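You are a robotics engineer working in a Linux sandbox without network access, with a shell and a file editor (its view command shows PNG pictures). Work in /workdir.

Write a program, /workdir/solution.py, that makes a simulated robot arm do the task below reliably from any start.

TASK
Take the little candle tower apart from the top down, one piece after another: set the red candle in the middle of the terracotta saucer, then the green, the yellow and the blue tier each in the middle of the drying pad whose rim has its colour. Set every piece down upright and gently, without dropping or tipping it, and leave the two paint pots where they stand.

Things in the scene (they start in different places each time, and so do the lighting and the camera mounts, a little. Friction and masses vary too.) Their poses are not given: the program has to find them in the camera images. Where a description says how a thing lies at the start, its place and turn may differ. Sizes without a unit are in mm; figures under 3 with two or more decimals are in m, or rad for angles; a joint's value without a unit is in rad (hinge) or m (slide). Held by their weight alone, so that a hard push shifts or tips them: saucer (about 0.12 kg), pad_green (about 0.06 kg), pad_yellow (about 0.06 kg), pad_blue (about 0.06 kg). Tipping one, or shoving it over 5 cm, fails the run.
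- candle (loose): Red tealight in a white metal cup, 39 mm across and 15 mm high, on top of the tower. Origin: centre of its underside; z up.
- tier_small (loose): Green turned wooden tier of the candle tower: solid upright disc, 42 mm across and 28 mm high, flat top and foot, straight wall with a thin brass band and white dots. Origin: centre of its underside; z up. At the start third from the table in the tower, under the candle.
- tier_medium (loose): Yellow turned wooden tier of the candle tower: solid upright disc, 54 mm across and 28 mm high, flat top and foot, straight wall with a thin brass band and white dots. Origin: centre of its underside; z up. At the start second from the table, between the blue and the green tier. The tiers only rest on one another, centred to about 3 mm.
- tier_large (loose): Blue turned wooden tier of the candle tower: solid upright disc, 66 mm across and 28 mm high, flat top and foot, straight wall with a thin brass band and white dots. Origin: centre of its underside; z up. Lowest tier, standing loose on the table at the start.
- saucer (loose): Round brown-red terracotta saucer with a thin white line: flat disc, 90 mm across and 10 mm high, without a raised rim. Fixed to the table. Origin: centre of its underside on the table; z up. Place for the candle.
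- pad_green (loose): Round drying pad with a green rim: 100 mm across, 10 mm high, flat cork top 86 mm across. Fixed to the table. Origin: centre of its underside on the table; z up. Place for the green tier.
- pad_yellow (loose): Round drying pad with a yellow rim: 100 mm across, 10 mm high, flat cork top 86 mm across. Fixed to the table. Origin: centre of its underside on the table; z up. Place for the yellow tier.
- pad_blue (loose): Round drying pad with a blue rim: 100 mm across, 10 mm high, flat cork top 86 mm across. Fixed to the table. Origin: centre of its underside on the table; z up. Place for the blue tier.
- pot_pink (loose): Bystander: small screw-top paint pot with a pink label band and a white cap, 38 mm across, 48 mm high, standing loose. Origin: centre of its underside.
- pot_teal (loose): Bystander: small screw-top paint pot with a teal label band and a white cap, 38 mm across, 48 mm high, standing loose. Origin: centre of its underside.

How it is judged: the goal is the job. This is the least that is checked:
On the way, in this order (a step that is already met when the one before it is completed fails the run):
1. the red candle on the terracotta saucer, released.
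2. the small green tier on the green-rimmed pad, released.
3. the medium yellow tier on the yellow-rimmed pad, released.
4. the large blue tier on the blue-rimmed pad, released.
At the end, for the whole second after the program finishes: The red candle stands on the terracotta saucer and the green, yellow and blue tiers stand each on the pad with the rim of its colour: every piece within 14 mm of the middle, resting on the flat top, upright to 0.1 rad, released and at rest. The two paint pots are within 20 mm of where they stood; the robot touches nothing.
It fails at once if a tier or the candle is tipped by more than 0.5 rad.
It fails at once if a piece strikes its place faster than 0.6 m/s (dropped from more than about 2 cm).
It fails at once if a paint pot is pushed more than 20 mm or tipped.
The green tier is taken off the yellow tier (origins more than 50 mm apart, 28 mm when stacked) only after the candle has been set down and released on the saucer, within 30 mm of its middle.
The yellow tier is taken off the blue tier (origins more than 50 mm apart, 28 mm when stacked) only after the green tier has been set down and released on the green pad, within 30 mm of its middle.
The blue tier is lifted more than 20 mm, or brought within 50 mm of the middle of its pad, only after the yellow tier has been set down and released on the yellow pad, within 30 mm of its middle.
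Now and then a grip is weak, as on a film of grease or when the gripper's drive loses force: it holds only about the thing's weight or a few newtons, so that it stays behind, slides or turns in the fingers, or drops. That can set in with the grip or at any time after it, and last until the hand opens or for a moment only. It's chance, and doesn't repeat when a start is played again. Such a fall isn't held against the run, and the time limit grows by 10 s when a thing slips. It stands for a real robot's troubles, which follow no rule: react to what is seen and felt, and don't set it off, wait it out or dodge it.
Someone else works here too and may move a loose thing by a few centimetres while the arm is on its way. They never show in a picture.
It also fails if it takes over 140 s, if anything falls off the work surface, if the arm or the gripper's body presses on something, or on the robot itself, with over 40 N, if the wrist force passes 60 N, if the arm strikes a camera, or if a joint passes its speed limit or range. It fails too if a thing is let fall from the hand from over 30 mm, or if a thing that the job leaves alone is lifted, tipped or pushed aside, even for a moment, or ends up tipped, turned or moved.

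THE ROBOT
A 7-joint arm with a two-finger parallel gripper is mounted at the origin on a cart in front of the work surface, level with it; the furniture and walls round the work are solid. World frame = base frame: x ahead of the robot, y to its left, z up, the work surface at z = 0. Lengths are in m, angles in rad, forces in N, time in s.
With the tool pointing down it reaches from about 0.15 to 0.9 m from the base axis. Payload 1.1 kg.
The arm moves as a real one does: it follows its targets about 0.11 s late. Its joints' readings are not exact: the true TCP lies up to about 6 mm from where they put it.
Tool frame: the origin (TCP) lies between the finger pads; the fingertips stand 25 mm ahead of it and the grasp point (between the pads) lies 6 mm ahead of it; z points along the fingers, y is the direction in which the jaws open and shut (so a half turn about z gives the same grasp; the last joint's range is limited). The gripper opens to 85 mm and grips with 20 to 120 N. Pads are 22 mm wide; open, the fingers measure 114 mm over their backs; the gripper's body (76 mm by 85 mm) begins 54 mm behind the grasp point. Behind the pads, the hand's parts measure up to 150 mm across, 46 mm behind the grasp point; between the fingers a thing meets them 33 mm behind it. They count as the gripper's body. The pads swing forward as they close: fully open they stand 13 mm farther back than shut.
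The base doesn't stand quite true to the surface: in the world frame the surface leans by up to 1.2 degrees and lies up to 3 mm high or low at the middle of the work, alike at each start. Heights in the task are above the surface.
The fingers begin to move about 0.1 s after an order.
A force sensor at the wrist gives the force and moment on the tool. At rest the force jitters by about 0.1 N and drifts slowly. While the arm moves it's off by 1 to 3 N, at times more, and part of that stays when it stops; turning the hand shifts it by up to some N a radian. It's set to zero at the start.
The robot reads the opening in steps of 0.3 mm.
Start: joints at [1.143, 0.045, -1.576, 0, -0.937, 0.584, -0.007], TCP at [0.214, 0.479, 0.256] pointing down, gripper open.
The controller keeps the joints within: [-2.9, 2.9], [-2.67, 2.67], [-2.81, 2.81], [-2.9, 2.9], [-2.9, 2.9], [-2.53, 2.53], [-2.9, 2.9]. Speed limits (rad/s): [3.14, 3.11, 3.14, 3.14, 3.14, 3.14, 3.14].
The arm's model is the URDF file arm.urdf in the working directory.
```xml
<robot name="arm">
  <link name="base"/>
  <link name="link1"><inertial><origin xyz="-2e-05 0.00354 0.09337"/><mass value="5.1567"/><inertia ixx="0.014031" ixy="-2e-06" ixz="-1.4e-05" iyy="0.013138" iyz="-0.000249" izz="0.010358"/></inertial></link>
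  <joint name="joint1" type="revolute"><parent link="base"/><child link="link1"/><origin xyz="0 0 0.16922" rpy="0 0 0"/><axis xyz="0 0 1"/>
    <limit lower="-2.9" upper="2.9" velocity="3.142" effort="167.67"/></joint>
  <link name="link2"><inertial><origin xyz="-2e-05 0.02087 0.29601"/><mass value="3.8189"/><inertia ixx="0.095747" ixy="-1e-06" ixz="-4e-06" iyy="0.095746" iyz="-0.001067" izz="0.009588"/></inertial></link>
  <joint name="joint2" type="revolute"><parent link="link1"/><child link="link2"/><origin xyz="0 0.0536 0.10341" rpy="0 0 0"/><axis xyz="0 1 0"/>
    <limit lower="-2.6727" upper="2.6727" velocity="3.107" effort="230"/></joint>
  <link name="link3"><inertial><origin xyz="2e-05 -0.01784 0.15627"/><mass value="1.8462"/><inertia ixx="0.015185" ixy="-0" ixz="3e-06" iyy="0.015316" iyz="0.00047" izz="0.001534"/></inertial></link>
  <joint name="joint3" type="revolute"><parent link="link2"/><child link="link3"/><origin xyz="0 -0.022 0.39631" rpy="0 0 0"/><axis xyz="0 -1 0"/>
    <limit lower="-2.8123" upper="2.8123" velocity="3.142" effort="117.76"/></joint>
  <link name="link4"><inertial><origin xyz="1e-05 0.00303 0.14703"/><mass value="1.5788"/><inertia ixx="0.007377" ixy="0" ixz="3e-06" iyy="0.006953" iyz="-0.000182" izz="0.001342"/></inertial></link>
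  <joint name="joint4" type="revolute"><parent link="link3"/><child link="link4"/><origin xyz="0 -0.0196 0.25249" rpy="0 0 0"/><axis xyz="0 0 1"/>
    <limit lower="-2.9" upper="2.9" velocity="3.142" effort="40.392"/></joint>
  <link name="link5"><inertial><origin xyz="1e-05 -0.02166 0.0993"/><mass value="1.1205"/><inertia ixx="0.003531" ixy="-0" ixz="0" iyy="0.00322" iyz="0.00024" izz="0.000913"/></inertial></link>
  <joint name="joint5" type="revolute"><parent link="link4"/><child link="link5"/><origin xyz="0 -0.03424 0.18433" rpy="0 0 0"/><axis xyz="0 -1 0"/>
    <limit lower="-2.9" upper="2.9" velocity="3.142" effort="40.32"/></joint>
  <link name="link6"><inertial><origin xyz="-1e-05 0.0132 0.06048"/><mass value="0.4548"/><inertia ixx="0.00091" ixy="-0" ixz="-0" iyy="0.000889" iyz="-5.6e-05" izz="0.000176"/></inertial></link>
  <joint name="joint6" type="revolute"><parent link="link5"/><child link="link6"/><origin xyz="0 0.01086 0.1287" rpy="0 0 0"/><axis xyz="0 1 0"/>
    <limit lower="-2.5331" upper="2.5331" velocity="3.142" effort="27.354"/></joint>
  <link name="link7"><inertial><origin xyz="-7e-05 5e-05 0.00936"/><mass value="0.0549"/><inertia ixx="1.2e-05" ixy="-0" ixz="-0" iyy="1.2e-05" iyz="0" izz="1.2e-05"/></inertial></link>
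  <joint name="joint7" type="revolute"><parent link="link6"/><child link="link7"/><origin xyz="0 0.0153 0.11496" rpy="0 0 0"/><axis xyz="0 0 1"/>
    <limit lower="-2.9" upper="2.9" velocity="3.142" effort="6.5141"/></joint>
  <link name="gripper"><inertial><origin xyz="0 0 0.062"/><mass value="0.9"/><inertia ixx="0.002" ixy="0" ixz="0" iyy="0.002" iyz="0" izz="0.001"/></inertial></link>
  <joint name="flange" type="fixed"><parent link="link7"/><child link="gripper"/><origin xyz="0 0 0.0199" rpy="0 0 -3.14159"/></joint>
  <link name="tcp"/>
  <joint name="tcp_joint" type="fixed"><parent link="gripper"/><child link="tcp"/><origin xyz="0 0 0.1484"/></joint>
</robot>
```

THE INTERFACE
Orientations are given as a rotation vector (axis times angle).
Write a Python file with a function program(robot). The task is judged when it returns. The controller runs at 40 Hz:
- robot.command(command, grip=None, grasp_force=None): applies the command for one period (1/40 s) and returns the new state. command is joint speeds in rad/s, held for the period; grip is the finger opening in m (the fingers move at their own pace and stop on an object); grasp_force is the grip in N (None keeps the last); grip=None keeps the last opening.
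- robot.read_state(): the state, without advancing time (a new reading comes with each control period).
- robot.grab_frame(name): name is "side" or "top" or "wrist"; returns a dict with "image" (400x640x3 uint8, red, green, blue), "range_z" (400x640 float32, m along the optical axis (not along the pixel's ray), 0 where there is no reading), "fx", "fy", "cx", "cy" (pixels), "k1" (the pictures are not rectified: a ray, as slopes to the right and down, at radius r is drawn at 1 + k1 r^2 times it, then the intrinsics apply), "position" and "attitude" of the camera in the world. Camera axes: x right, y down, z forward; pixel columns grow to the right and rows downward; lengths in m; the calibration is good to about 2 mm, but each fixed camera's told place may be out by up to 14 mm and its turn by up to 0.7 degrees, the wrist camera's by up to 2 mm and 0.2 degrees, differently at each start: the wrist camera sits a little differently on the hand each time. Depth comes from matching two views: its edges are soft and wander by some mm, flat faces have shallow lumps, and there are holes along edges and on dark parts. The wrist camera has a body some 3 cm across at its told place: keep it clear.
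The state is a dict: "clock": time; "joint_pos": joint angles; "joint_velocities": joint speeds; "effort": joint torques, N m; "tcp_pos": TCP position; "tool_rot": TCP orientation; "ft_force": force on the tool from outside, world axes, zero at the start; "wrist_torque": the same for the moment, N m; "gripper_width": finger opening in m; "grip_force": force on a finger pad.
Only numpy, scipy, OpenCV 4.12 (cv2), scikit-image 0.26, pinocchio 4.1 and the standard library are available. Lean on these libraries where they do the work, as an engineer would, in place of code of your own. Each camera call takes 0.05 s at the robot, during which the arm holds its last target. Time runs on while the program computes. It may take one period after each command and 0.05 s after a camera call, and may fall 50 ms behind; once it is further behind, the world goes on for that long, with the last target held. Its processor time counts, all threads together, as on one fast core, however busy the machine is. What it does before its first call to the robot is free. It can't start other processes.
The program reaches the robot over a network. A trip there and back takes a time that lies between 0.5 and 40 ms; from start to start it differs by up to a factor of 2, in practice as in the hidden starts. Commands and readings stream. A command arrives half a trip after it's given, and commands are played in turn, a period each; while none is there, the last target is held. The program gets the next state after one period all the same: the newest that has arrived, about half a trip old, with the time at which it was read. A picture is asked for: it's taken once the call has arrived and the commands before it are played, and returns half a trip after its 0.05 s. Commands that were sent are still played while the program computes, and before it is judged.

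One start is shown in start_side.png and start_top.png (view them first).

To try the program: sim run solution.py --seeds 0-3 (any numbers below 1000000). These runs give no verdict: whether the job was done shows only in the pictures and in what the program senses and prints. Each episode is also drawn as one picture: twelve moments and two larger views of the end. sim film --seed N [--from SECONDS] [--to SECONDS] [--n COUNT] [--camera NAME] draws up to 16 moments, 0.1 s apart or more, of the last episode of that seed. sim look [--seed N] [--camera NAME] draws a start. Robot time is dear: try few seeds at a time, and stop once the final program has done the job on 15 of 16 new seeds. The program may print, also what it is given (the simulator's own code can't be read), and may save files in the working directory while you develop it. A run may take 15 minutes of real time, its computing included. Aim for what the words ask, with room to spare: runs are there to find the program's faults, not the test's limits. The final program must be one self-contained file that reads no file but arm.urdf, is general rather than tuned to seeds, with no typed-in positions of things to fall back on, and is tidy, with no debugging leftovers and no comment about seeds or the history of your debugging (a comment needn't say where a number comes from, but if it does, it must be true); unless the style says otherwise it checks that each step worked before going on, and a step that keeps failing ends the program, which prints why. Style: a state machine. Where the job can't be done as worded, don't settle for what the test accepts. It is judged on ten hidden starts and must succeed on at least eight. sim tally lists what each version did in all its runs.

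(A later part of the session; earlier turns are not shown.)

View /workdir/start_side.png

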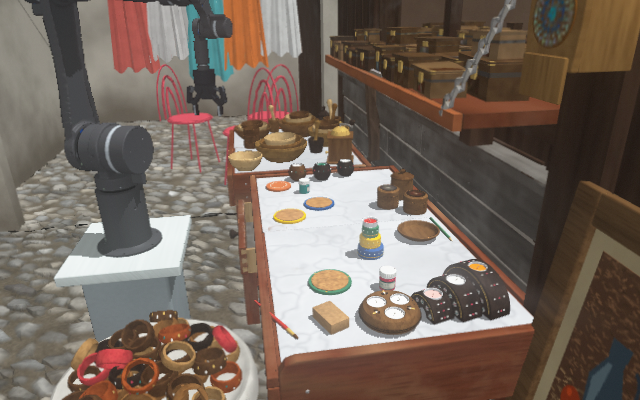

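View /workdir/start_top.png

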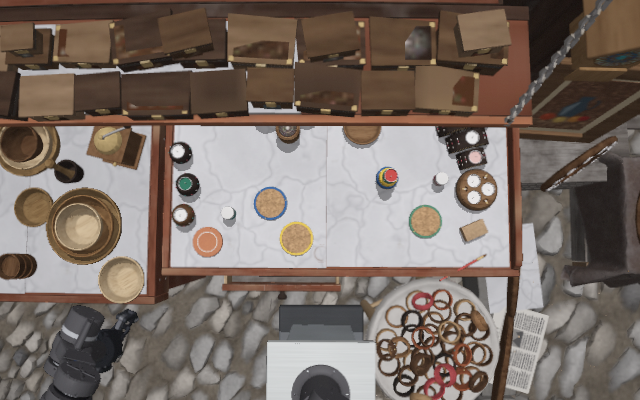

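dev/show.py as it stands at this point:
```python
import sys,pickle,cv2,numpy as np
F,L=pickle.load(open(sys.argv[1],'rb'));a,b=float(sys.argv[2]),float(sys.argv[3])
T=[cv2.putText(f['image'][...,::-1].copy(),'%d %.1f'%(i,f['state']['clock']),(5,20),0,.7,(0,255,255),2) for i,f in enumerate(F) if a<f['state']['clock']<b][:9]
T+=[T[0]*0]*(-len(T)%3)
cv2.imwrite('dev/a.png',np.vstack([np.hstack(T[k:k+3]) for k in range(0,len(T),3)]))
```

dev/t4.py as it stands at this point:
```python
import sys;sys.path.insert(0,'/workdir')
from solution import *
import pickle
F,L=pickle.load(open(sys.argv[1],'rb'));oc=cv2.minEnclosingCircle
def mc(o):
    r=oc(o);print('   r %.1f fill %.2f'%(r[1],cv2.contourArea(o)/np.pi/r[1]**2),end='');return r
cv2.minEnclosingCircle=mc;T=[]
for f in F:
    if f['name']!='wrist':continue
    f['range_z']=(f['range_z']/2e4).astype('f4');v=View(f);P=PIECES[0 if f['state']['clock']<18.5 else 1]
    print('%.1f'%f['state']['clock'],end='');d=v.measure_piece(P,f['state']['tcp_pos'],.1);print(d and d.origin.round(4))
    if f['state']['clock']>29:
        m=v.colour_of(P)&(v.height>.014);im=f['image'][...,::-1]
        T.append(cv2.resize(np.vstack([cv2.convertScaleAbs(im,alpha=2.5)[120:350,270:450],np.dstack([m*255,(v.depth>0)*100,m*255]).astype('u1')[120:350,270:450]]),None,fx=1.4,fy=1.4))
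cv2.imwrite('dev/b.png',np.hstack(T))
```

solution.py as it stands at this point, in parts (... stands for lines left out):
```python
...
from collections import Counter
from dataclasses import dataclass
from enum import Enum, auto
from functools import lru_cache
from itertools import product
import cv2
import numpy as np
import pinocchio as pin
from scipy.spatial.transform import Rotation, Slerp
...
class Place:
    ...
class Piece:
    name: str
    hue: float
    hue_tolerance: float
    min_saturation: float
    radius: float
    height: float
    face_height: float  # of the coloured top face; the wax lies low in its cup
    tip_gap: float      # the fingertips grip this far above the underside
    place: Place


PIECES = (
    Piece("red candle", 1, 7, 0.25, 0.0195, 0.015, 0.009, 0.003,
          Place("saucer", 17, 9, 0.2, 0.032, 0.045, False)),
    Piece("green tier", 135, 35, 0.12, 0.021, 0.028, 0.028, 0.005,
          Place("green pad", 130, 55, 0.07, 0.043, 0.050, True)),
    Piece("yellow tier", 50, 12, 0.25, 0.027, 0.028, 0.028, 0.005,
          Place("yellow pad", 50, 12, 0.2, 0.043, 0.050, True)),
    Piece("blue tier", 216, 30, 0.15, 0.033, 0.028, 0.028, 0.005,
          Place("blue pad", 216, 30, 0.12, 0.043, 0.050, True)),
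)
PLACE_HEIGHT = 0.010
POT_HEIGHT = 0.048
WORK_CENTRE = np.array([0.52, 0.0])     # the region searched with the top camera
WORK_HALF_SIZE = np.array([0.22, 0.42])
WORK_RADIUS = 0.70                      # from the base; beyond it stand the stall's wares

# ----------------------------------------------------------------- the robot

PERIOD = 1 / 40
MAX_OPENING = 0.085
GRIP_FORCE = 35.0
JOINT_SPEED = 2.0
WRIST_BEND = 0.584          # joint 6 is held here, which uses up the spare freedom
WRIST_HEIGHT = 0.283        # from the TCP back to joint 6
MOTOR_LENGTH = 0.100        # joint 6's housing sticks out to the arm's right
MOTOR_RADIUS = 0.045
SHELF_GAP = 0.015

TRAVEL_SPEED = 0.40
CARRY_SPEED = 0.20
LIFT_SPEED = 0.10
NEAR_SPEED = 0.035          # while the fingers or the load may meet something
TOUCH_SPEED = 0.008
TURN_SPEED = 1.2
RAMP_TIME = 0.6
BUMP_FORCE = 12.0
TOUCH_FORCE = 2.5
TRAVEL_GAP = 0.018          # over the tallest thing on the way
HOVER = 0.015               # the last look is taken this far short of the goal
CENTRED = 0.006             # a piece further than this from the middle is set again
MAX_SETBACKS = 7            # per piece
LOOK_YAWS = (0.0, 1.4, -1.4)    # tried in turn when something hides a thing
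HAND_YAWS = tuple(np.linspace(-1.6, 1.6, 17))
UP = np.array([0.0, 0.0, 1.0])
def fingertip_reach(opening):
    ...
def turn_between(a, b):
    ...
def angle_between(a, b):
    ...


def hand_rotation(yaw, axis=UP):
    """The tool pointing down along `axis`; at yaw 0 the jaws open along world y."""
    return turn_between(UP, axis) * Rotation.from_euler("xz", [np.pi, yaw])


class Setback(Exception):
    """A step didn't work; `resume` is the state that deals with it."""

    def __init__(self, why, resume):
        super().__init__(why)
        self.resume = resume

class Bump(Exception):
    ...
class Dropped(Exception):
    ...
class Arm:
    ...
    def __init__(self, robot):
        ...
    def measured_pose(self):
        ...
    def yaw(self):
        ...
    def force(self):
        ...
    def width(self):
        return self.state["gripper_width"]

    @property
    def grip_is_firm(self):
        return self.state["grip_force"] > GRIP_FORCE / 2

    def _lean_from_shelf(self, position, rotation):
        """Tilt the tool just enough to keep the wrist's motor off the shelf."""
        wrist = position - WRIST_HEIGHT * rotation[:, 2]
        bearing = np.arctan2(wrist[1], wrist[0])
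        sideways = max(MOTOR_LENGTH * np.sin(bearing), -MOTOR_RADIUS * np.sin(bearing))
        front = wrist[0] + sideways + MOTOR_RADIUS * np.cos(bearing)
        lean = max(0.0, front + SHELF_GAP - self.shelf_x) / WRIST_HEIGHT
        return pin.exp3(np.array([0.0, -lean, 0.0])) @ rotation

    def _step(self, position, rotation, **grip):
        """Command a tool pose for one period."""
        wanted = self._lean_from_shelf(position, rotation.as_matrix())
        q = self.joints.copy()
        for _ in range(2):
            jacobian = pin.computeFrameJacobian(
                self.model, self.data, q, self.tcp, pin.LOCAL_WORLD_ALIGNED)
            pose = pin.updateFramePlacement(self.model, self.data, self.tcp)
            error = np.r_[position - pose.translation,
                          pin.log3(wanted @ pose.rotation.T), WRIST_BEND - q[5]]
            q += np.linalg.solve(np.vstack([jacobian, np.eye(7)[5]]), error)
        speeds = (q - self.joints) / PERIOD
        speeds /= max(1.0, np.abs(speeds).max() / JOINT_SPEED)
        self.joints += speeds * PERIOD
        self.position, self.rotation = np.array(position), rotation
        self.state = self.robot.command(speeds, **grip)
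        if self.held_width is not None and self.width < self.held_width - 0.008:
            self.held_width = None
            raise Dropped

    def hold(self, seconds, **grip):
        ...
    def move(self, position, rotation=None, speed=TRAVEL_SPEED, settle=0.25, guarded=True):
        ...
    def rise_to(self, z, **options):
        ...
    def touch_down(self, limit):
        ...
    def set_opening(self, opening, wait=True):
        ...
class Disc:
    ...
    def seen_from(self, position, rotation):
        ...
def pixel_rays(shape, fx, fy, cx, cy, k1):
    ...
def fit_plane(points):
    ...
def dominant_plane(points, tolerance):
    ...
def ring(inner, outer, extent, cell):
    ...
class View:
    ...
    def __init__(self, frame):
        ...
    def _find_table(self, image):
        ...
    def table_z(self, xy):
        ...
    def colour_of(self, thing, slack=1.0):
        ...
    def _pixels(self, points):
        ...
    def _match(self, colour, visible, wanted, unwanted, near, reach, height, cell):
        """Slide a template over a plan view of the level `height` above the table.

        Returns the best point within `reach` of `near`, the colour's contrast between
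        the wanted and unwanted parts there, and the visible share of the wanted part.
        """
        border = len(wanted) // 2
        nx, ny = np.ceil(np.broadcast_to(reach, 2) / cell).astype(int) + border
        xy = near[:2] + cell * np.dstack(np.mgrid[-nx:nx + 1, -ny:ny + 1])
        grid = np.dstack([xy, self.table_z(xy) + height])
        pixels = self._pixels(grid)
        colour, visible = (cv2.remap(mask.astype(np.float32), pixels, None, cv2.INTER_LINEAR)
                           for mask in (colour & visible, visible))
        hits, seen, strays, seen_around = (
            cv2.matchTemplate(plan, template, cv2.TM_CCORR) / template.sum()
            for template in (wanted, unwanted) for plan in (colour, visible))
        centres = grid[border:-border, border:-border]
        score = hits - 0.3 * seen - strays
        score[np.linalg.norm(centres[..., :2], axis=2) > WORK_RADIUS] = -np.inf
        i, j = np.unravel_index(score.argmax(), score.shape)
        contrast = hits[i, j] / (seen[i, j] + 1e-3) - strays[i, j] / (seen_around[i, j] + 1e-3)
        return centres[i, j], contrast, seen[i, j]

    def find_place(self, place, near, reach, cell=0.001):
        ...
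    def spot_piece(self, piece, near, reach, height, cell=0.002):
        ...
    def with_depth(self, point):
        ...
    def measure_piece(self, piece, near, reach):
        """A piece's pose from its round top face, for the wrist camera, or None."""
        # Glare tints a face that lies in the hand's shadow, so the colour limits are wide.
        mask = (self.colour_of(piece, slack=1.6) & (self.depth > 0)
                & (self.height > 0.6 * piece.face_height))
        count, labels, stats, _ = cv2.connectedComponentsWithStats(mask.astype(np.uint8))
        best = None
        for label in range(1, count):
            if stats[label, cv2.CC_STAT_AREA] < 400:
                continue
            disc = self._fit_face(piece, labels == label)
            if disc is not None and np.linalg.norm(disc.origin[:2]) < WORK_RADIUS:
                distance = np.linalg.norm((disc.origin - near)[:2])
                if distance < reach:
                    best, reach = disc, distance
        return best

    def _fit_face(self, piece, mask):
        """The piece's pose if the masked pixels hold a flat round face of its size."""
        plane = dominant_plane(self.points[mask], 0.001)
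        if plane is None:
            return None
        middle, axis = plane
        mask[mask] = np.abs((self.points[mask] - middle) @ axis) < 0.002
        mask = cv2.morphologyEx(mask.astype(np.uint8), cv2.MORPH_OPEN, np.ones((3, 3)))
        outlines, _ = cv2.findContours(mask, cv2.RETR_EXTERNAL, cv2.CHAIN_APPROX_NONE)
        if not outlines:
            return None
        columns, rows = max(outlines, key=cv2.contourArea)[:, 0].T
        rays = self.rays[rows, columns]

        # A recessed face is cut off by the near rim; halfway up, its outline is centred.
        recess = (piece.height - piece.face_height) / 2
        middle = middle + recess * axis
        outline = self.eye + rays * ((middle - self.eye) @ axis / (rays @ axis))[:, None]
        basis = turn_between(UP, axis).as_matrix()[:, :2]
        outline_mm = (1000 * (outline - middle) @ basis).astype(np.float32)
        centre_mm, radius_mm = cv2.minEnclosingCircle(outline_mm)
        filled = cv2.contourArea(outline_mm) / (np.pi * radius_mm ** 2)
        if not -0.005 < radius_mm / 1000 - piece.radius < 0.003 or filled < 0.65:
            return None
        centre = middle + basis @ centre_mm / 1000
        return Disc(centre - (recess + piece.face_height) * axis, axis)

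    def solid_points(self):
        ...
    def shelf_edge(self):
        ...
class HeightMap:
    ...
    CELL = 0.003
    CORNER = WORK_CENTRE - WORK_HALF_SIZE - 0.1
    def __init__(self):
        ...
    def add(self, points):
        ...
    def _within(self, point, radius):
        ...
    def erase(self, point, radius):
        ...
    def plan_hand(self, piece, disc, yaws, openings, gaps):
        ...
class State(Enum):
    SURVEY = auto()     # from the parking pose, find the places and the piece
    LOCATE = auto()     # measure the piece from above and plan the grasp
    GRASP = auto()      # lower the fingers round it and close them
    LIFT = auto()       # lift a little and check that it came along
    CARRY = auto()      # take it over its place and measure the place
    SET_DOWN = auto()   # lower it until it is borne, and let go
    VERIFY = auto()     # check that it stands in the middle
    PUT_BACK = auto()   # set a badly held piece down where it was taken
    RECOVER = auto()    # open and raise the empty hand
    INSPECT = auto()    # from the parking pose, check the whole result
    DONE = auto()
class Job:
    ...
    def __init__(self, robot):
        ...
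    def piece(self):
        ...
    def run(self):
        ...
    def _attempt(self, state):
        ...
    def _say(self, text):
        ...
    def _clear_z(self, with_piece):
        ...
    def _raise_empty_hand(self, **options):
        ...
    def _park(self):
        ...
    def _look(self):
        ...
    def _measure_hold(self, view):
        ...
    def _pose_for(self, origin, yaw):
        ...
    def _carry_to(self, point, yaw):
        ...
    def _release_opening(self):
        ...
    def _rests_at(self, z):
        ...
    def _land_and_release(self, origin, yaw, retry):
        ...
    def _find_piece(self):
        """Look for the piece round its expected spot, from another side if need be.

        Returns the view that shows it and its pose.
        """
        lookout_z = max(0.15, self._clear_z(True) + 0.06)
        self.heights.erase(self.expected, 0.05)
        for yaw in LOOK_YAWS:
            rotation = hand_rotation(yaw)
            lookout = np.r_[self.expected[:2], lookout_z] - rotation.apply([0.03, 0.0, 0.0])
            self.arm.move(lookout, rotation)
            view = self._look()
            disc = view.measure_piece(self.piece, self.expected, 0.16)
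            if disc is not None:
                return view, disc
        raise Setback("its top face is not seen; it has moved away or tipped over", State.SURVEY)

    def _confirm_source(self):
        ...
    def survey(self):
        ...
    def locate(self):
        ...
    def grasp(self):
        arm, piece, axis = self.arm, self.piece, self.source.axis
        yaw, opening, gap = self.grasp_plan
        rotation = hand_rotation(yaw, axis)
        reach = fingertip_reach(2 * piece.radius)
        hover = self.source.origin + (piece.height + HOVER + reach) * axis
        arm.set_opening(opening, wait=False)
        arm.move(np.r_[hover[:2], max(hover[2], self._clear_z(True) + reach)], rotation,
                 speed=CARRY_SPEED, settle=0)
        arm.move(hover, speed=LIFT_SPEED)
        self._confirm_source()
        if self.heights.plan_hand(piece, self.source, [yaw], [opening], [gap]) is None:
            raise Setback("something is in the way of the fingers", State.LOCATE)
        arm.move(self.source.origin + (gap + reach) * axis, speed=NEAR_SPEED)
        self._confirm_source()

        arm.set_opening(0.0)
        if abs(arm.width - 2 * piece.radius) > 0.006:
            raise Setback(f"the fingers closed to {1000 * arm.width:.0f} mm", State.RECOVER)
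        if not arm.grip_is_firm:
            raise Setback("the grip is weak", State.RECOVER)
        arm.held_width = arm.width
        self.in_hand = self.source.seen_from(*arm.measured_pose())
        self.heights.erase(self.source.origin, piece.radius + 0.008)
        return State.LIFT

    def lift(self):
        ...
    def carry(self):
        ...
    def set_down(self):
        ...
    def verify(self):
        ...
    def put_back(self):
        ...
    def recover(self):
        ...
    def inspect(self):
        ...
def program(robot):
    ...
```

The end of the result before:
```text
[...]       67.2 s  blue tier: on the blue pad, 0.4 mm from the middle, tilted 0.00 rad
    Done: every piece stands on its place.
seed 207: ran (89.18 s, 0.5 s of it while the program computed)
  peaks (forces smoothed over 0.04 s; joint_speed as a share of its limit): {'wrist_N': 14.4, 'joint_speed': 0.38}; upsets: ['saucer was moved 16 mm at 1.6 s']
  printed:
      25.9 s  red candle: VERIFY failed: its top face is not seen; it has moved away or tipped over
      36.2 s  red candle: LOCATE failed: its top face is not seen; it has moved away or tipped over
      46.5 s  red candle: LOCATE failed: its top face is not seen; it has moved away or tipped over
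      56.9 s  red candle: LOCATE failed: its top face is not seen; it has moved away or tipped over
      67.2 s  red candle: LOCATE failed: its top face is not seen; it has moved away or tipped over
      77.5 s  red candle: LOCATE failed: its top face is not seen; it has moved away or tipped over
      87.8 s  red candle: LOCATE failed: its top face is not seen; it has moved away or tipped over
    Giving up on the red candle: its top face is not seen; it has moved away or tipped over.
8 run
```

```bash
cd /workdir; rm dev/r_*; sed "s/^class Rec:/MAX_SETBACKS=1\nclass Rec:/" dev/hook.py > dev/h2.py; cat solution.py dev/h2.py > dev/dbg.py; sim run dev/dbg.py --seeds 207; f=$(ls dev/r_*); python dev/show.py $f 8 60; sed -i "s/PIECES\[0 if.*1\]/PIECES[0]/; s/>29:/>12:/; s/v.colour_of(P)&(v.height>.014)/v.colour_of(P,1.6)\&(v.height>.0054)/; s/120:350,270:450/60:350,240:450/g;s/alpha=2.5/alpha=1.3/" dev/t4.py; python dev/t4.py $f
```

View /workdir/dev/b.png

```text
seed 207: ran (8.36 s, 0.15 s of it while the program computed)
  peaks (forces smoothed over 0.04 s; joint_speed as a share of its limit): {'wrist_N': 14.39, 'joint_speed': 0.23}; upsets: ['saucer was moved 16 mm at 1.7 s']
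  printed:
       [  2.1] GRASP w=85.0 gf=0 F=[-0.6 -0.6  0.1] p=[0.42  0.221 0.177] [0.    0.065 0.003] 
       [  6.2] LIFT w=35.7 gf=33 F=[-1.9 -2.  14.6] p=[0.466 0.231 0.11 ]  [-0.7  0.  27.3]
       7.0 s  red candle: LIFT failed: it slipped out of the fingers
    Giving up on the red candle: it slipped out of the fingers.
    dev/r_16474289.pkl
seed 207 drawn, picture: /workdir/pics/film_47_207.png
1 run
2.2   r 17.7 fill 0.96[0.4652 0.2306 0.0841]
4.0   r 17.6 fill 0.92[0.466  0.2312 0.0835]
5.7   r 1.8 fill 0.45   r 17.6 fill 0.90[0.4662 0.2314 0.0834]
Traceback (most recent call last):
  File "/workdir/dev/show.py", line 4, in <module>
    T+=[T[0]*0]*(-len(T)%3)
        ~^^^
IndexError: list index out of range
Traceback (most recent call last):
  File "/workdir/dev/t4.py", line 15, in <module>
    cv2.imwrite('dev/b.png',np.hstack(T))
                            ~~~~~~~~~^^^
ValueError: need at least one array to concatenate
```

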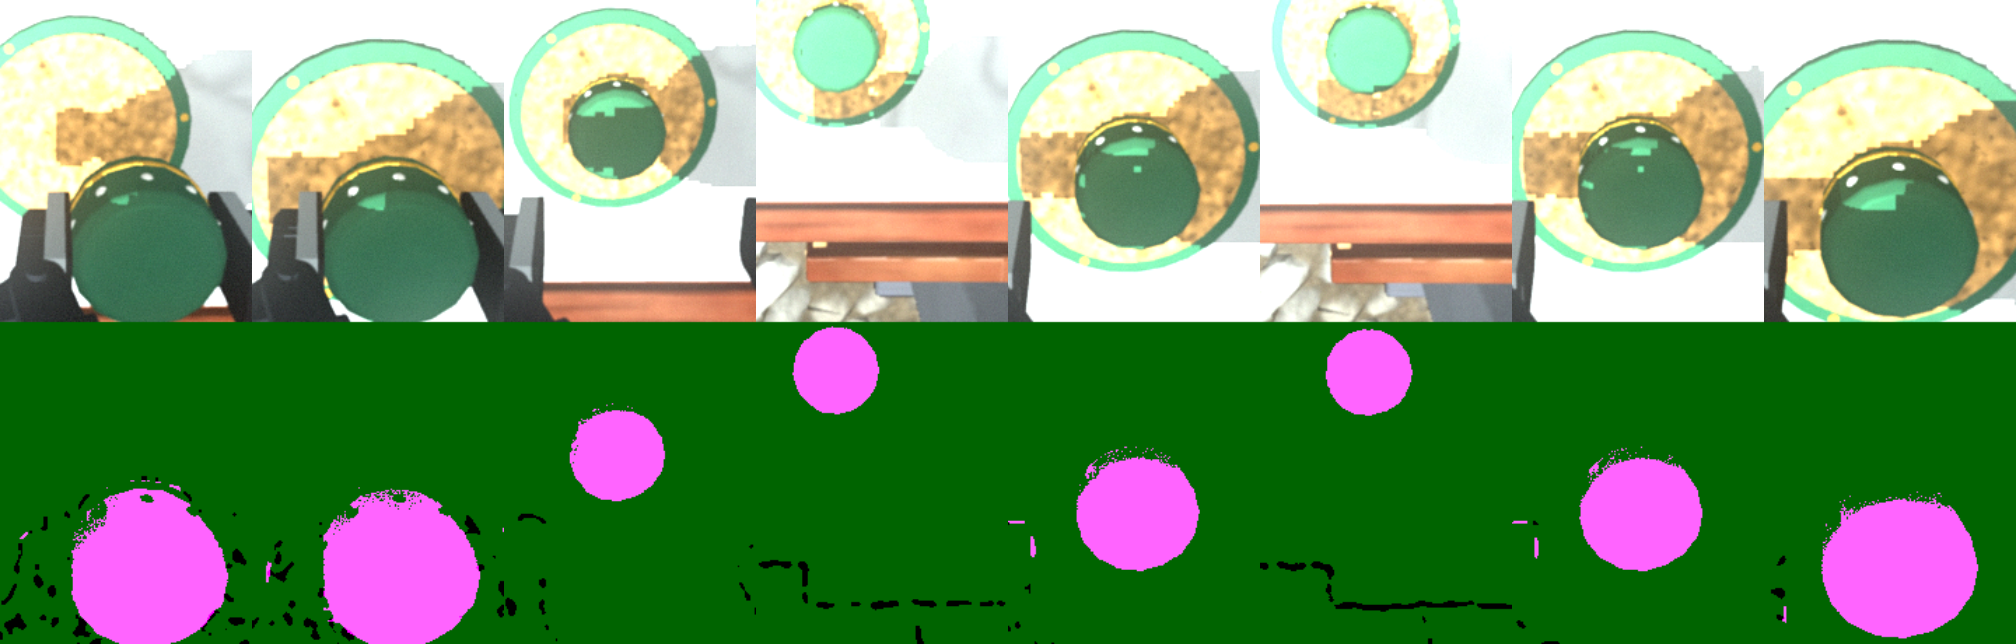

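```bash
cd /workdir; rm dev/r_*; sed "s/^class Rec:/_or=Job.survey\ndef _sv(s):\n    if s.places: return State.DONE\n    return _or(s)\nJob.survey=_sv\nclass Rec:/" dev/hook.py > dev/h2.py; cat solution.py dev/h2.py > dev/dbg.py; sim run dev/dbg.py --seeds 207; f=$(ls dev/r_*); python dev/t4.py $f
```

View /workdir/dev/b.png

```text
seed 207: ran (27.33 s, 0.19 s of it while the program computed)
  peaks (forces smoothed over 0.04 s; joint_speed as a share of its limit): {'wrist_N': 14.44, 'joint_speed': 0.37}; upsets: ['saucer was moved 16 mm at 1.6 s']
  printed:
       [  2.1] GRASP w=85.0 gf=0 F=[-0.8 -0.5  0.1] p=[0.42  0.221 0.177] [0.    0.065 0.003] 
       [  6.2] LIFT w=35.7 gf=33 F=[-2.2 -1.6 14.4] p=[0.466 0.231 0.11 ]  [-0.7 -0.  27.3]
       [ 11.8] SET_DOWN w=35.7 gf=35 F=[-0.2  0.2 -0.2] p=[0.629 0.245 0.13 ]  [-0.8 -0.8 27.6]
       [ 16.7] VERIFY w=55.1 gf=0 F=[-0.1 -0.1 -0.1] p=[0.651 0.26  0.037]  [-0.8 -0.8 27.6]
      25.9 s  red candle: VERIFY failed: its top face is not seen; it has moved away or tipped over
    Done: every piece stands on its place.
    dev/r_16519850.pkl
seed 207 drawn, picture: /workdir/pics/film_48_207.png
1 run
2.2   r 17.8 fill 0.96[0.4651 0.2306 0.0841]
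4.0   r 17.7 fill 0.92[0.4658 0.2311 0.0835]
5.7   r 2.0 fill 0.36   r 17.6 fill 0.90[0.466  0.2313 0.0834]
7.5   r 17.4 fill 0.91[0.4654 0.2318 0.0977]
9.8   r 17.5 fill 0.90[0.6319 0.244  0.1046]
11.9   r 3.4 fill 0.22   r 17.5 fill 0.91[0.6317 0.2447 0.1046]
14.4   r 16.3 fill 0.22   r 17.5 fill 0.91None
18.6   r 4.0 fill 0.40   r 17.8 fill 0.94None
20.7   r 17.9 fill 0.96None
22.7   r 17.8 fill 0.95None
26.0   r 17.9 fill 0.95   r 4.4 fill 0.24None
```

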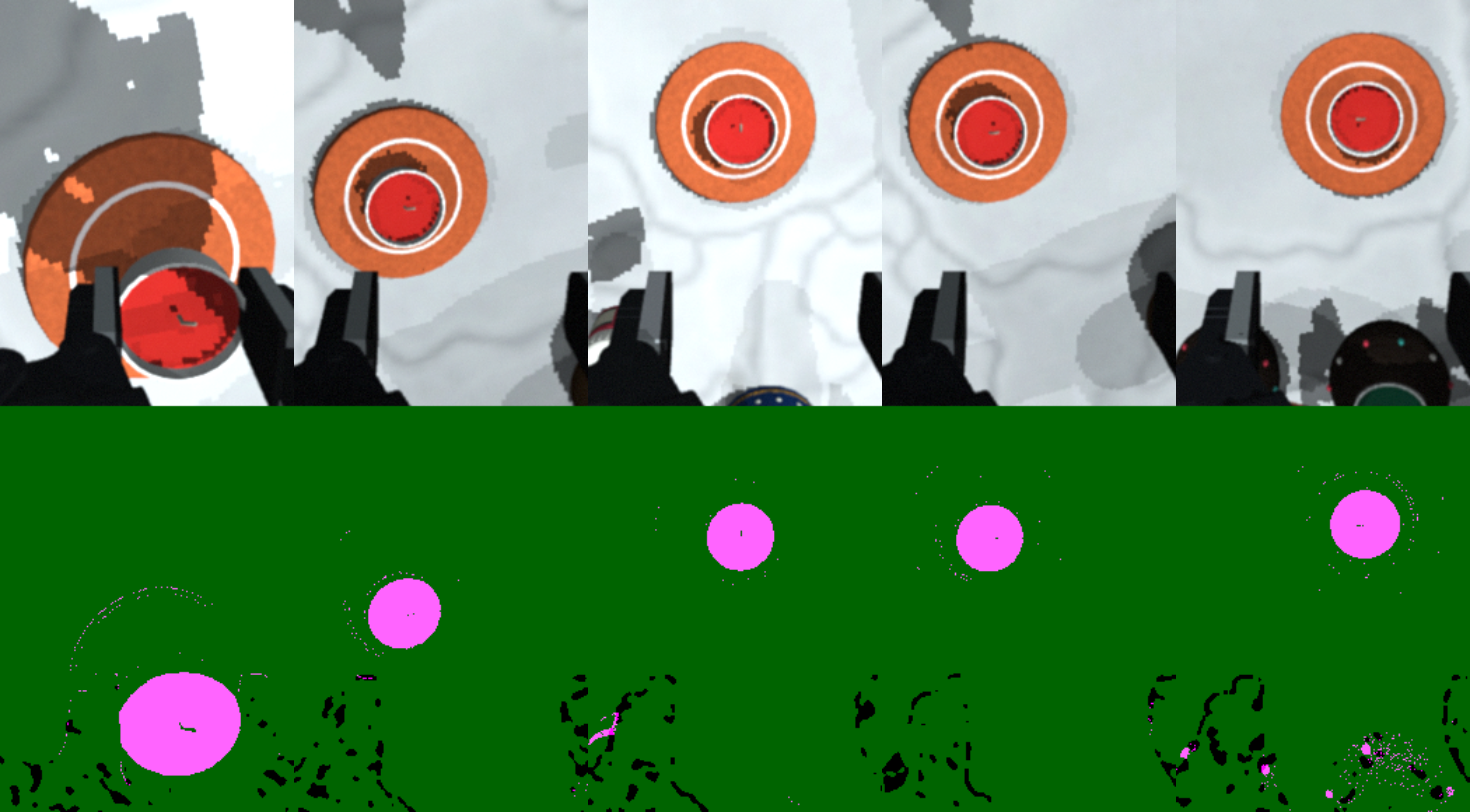

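```bash
cd /workdir; python - <<'E'
s=open('solution.py').read()
def rep(a,b):
    global s
    assert s.count(a)==1,(s.count(a),a)
    s=s.replace(a,b)
rep('''WORK_RADIUS = 0.70                      # from the base; beyond it stand the stall's wares
''','')
rep('''        centres = grid[border:-border, border:-border]
''','')
rep('''        score[np.linalg.norm(centres[..., :2], axis=2) > WORK_RADIUS] = -np.inf
''','')
rep('return centres[i, j], contrast','return grid[i + border, j + border], contrast')
rep("if disc is not None and np.linalg.norm(disc.origin[:2]) < WORK_RADIUS:","if disc is not None:")
rep('''    face_height: float  # of the coloured top face; the wax lies low in its cup
''','''    face_radius: float  # of the flat, coloured top face
    face_height: float  # the wax lies low in its cup
''')
rep('0.0195, 0.015, 0.009','0.0195, 0.015, 0.0177, 0.009')
rep('0.021, 0.028, 0.028','0.021, 0.028, 0.020, 0.028')
rep('0.027, 0.028, 0.028','0.027, 0.028, 0.0257, 0.028')
rep('0.033, 0.028, 0.028','0.033, 0.028, 0.0316, 0.028')
rep('-0.005 < radius_mm / 1000 - piece.radius < 0.003','-0.0017 < radius_mm / 1000 - piece.face_radius < 0.004')
i=s.index('    def _lean_from_shelf');j=s.index('        q = self.joints.copy()')
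s=s[:i]+'''    def lean_needed(self, position, rotation):
        """How far the tool must lean back to keep the wrist's motor off the shelf."""
        wrist = position - WRIST_HEIGHT * rotation.as_matrix()[:, 2]
        bearing = np.arctan2(wrist[1], wrist[0])
        sideways = max(MOTOR_LENGTH * np.sin(bearing), -MOTOR_RADIUS * np.sin(bearing))
        front = wrist[0] + sideways + MOTOR_RADIUS * np.cos(bearing)
        return max(0.0, front + SHELF_GAP - self.shelf_x) / WRIST_HEIGHT

    def _step(self, position, rotation, **grip):
        """Command a tool pose for one period, leaning away from the shelf if need be."""
        wanted = (lean_back(self.lean_needed(position, rotation)) * rotation).as_matrix()
'''+s[j:]
rep('''class Setback(''','''def lean_back(angle):
    """The rotation that tilts the top of the hand towards the robot's side of the table."""
    return Rotation.from_rotvec([0.0, -angle, 0.0])


class Setback(''')
rep('''        yaw, opening, gap = self.grasp_plan
        rotation = hand_rotation(yaw, axis)
        reach = fingertip_reach(2 * piece.radius)
''','''        yaw, opening, gap = self.grasp_plan
        reach = fingertip_reach(2 * piece.radius)
        if abs(yaw) < 0.3:
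            # Grip with the lean that the shelf calls for at the place, to land level there.
            lean = arm.lean_needed(self.places[piece.place], hand_rotation(yaw))
            axis = lean_back(lean).apply(axis)
            reach += PAD_WIDTH / 2 * lean
        rotation = hand_rotation(yaw, axis)
''')
rep('GRIP_FORCE = 35.0\n','PAD_WIDTH = 0.022\nGRIP_FORCE = 35.0\n')
open('solution.py','w').write(s)
E
python dev/t4.py dev/r_*.pkl | tail -5;python dev/t1.py | cut -c1-100 | head -41 | awk -F'[][]' '{split($2,a,", ");for(i=1;i<=8;i++){v=a[i]+0;if(NR==1||v<lo[i])lo[i]=v;if(v>hi[i])hi[i]=v}}END{for(i=1;i<=8;i++)print lo[i],hi[i]}'; rm dev/r_*
cat >> dev/hook.py <<'E'
_lr=Job._land_and_release
def _l(s,o,*a,**k):
    print('   landing tilt %.3f, tool tilt %.3f'%(angle_between(s.arm.measured_pose()[1].apply(s.in_hand.axis),s.up),angle_between(s.arm.measured_pose()[1].apply(-UP),UP)),s.arm.shelf_x);return _lr(s,o,*a,**k)
Job._land_and_release=_l
E
cat solution.py dev/hook.py > dev/dbg.py; sim run dev/dbg.py --seeds 207,202
```

```text
14.4   r 16.3 fill 0.22   r 17.5 fill 0.91[0.6571 0.2573 0.0263]
18.6   r 4.0 fill 0.40   r 17.8 fill 0.94[0.6552 0.2586 0.0082]
20.7   r 17.9 fill 0.96[0.6588 0.2557 0.0086]
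22.7   r 17.8 fill 0.95[0.6556 0.2578 0.0085]
26.0   r 17.9 fill 0.95   r 4.4 fill 0.24[0.6569 0.2523 0.0087]
0.69 0.93
0.64 0.83
0.77 0.88
0.7 0.81
0.95 0.99
0.8 0.9
0.26 0.43
0.14 0.26
seed 207: ran (82.47 s, 0.3 s of it while the program computed)
  peaks (forces smoothed over 0.04 s; joint_speed as a share of its limit): {'wrist_N': 21.18, 'joint_speed': 0.28}; upsets: ['saucer was moved 16 mm at 1.6 s']
  printed:
       [  2.1] GRASP w=85.0 gf=0 F=[-0.7 -0.2  0. ] p=[0.42  0.221 0.177] [0.    0.065 0.003] 
       [  6.1] LIFT w=35.7 gf=34 F=[-3.  -0.4 12.4] p=[0.462 0.231 0.111]  [-0.6  0.1 28.6]
       [  9.7] SET_DOWN w=35.4 gf=35 F=[-0.1 -0.1 -0.4] p=[0.626 0.244 0.133]  [-0.9 -0.6 28.7]
       landing tilt 0.113, tool tilt 0.222 0.69116056
       [ 14.9] VERIFY w=55.1 gf=0 F=[-0.5  0.  -0.1] p=[0.658 0.257 0.036]  [-0.8 -0.6 28.7]
      16.8 s  red candle: on the saucer, 2.6 mm from the middle, tilted 0.00 rad
       [ 18.3] GRASP w=85.0 gf=0 F=[-0.1 -0.4 -0.3] p=[0.435 0.231 0.163] [0.    0.068 0.005] 
       [ 22.6] LIFT w=40.9 gf=36 F=[-0.8 -1.1 10.4] p=[0.467 0.231 0.084]  [-0.5  0.1 29. ]
      23.9 s  green tier: LIFT failed: it is not held firmly
       landing tilt 0.007, tool tilt 0.007 0.69116056
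       [ 26.2] GRASP w=85.0 gf=0 F=[-0.5 -0.3 -0.1] p=[0.437 0.231 0.163] [0.    0.068 0.005] 
       [ 30.6] LIFT w=40.9 gf=36 F=[-0.7 -0.2  9.8] p=[0.465 0.232 0.084]  [-0.3 -0.1 29. ]
       [ 35.7] SET_DOWN w=40.9 gf=35 F=[-0.6 -0.7 -0.1] p=[ 0.556 -0.225  0.104]  [ 0.6 -1.3 29. ]
       landing tilt 0.008, tool tilt 0.011 0.69116056
       [ 40.5] VERIFY w=58.0 gf=0 F=[-0.6 -0.4  0.2] p=[ 0.573 -0.218  0.038]  [ 0.3 -1.4 29.1]
      42.2 s  green tier: on the green pad, 1.0 mm from the middle, tilted 0.00 rad
       [ 44.3] GRASP w=85.0 gf=0 F=[-0.6 -0.9  0.3] p=[0.434 0.231 0.15 ] [0.    0.08  0.005] 
       [ 48.7] LIFT w=52.8 gf=38 F=[-2.8 -2.  15.5] p=[0.464 0.232 0.054]  [-0.9  0.3 27. ]
       [ 54.5] SET_DOWN w=52.8 gf=37 F=[-0.7 -0.3 -0.2] p=[ 0.454 -0.337  0.094]  [-0.5 -1.  27.1]
       landing tilt 0.005, tool tilt 0.012 0.69116056
       [ 59.2] VERIFY w=69.9 gf=0 F=[-0.   0.1  0.3] p=[ 0.471 -0.331  0.038]  [ 0.4 -1.1 27.1]
      60.7 s  yellow tier: on the yellow pad, 1.5 mm from the middle, tilted 0.01 rad
       [ 63.0] GRASP w=85.0 gf=0 F=[-0.2 -0.5  0.3] p=[0.433 0.231 0.15 ] [0.    0.085 0.005] 
       [ 67.6] LIFT w=65.0 gf=40 F=[-3.9 -2.1 21.1] p=[0.464 0.232 0.023]  [-0.8  0.5 24.2]
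       [ 72.4] SET_DOWN w=65.0 gf=39 F=[-0.3 -0.3 -1.1] p=[ 0.544 -0.073  0.091]  [-0.1 -1.2 24.3]
       landing tilt 0.004, tool tilt 0.009 0.69116056
       [ 77.1] VERIFY w=82.1 gf=0 F=[-0.2 -0.8  0.5] p=[ 0.561 -0.064  0.033]  [ 0.  -1.2 24.3]
      78.5 s  blue tier: on the blue pad, 0.7 mm from the middle, tilted 0.00 rad
    Done: every piece stands on its place.
    dev/r_16674652.pkl
seed 202: ran (84.63 s, 0.31 s of it while the program computed)
  peaks (forces smoothed over 0.04 s; joint_speed as a share of its limit): {'wrist_N': 23.47, 'joint_speed': 0.32}
  printed:
       [  2.4] GRASP w=85.0 gf=0 F=[ 0.2  0.1 -0.2] p=[0.408 0.028 0.177] [0.    0.065 0.003] 
       [  6.4] LIFT w=36.2 gf=33 F=[-2.4  0.2 15.9] p=[0.432 0.036 0.111]  [-0.5 -0.3 27.4]
       [ 10.3] SET_DOWN w=36.2 gf=35 F=[-0.   0.  -0.4] p=[0.589 0.214 0.133]  [-0.5 -0.7 27.6]
       landing tilt 0.001, tool tilt 0.008 0.7066599
       [ 15.4] VERIFY w=55.1 gf=0 F=[ 0.3 -0.  -0. ] p=[0.583 0.224 0.034]  [-0.8 -0.6 27.6]
      17.3 s  red candle: on the saucer, 1.0 mm from the middle, tilted 0.01 rad
       [ 18.8] GRASP w=85.0 gf=0 F=[ 0.4  0.1 -0.2] p=[0.402 0.035 0.163] [0.    0.068 0.005] 
       [ 23.2] LIFT w=40.9 gf=36 F=[-0.8  0.7 11.1] p=[0.433 0.036 0.085]  [-0.2 -0.3 29. ]
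       [ 27.4] SET_DOWN w=40.9 gf=35 F=[ 0.6 -0.1 -0.4] p=[ 0.588 -0.218  0.106]  [ 0.2 -0.8 29.2]
       landing tilt 0.001, tool tilt 0.013 0.7066599
       [ 32.1] VERIFY w=58.0 gf=0 F=[ 0.2 -0.  -0.2] p=[ 0.582 -0.21   0.038]  [ 0.  -0.7 29.2]
      33.9 s  green tier: on the green pad, 0.4 mm from the middle, tilted 0.00 rad
       [ 35.6] GRASP w=85.0 gf=0 F=[ 0.8  0.  -0.2] p=[0.402 0.035 0.15 ] [0.    0.08  0.005] 
       [ 40.0] LIFT w=53.1 gf=38 F=[-1.6 -0.3 15.1] p=[0.433 0.036 0.055]  [-1.  -0.4 27.1]
      41.2 s  yellow tier: LIFT failed: it is not held firmly
       landing tilt 0.005, tool tilt 0.011 0.7066599
       [ 45.4] GRASP w=85.0 gf=0 F=[ 0.4 -0.2 -0.5] p=[0.403 0.036 0.15 ] [0.    0.08  0.005] 
       [ 49.8] LIFT w=53.1 gf=38 F=[-0.6 -0.3 13. ] p=[0.433 0.036 0.055]  [-0.8 -0.2 27. ]
       [ 54.4] SET_DOWN w=52.8 gf=37 F=[-0.2 -0.2 -0.9] p=[ 0.472 -0.291  0.096]  [ 0.3 -0.9 27.2]
       landing tilt 0.004, tool tilt 0.014 0.7066599
       [ 59.0] VERIFY w=69.9 gf=0 F=[ 0.4  0.2 -0.1] p=[ 0.466 -0.285  0.038]  [ 0.1 -0.8 27.1]
      60.5 s  yellow tier: on the yellow pad, 0.9 mm from the middle, tilted 0.01 rad
       [ 62.2] GRASP w=85.0 gf=0 F=[ 0.4 -0.1  0.2] p=[0.402 0.035 0.15 ] [0.    0.085 0.005] 
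      64.3 s  blue tier: GRASP failed: something is in the way of the fingers
       [ 66.3] GRASP w=85.0 gf=0 F=[ 0.6 -0.  -0.2] p=[0.4   0.034 0.15 ] [0.    0.085 0.005] 
       [ 70.8] LIFT w=65.0 gf=38 F=[-4.3 -0.1 22.9] p=[0.431 0.035 0.024]  [-1.2 -0.6 24.2]
       [ 75.3] SET_DOWN w=65.0 gf=39 F=[ 0.6  0.1 -0.9] p=[0.427 0.283 0.093]  [ 0.3 -1.  24.4]
       landing tilt 0.002, tool tilt 0.008 0.7066599
       [ 79.9] VERIFY w=82.1 gf=0 F=[0.5 0.1 0. ] p=[0.419 0.292 0.032]  [-0.6 -1.1 24.3]
      81.4 s  blue tier: on the blue pad, 0.8 mm from the middle, tilted 0.00 rad
    Done: every piece stands on its place.
    dev/r_16670658.pkl
seed 202 drawn, picture: /workdir/pics/film_50_202.png
seed 207 drawn, picture: /workdir/pics/film_50_207.png
2 run
```

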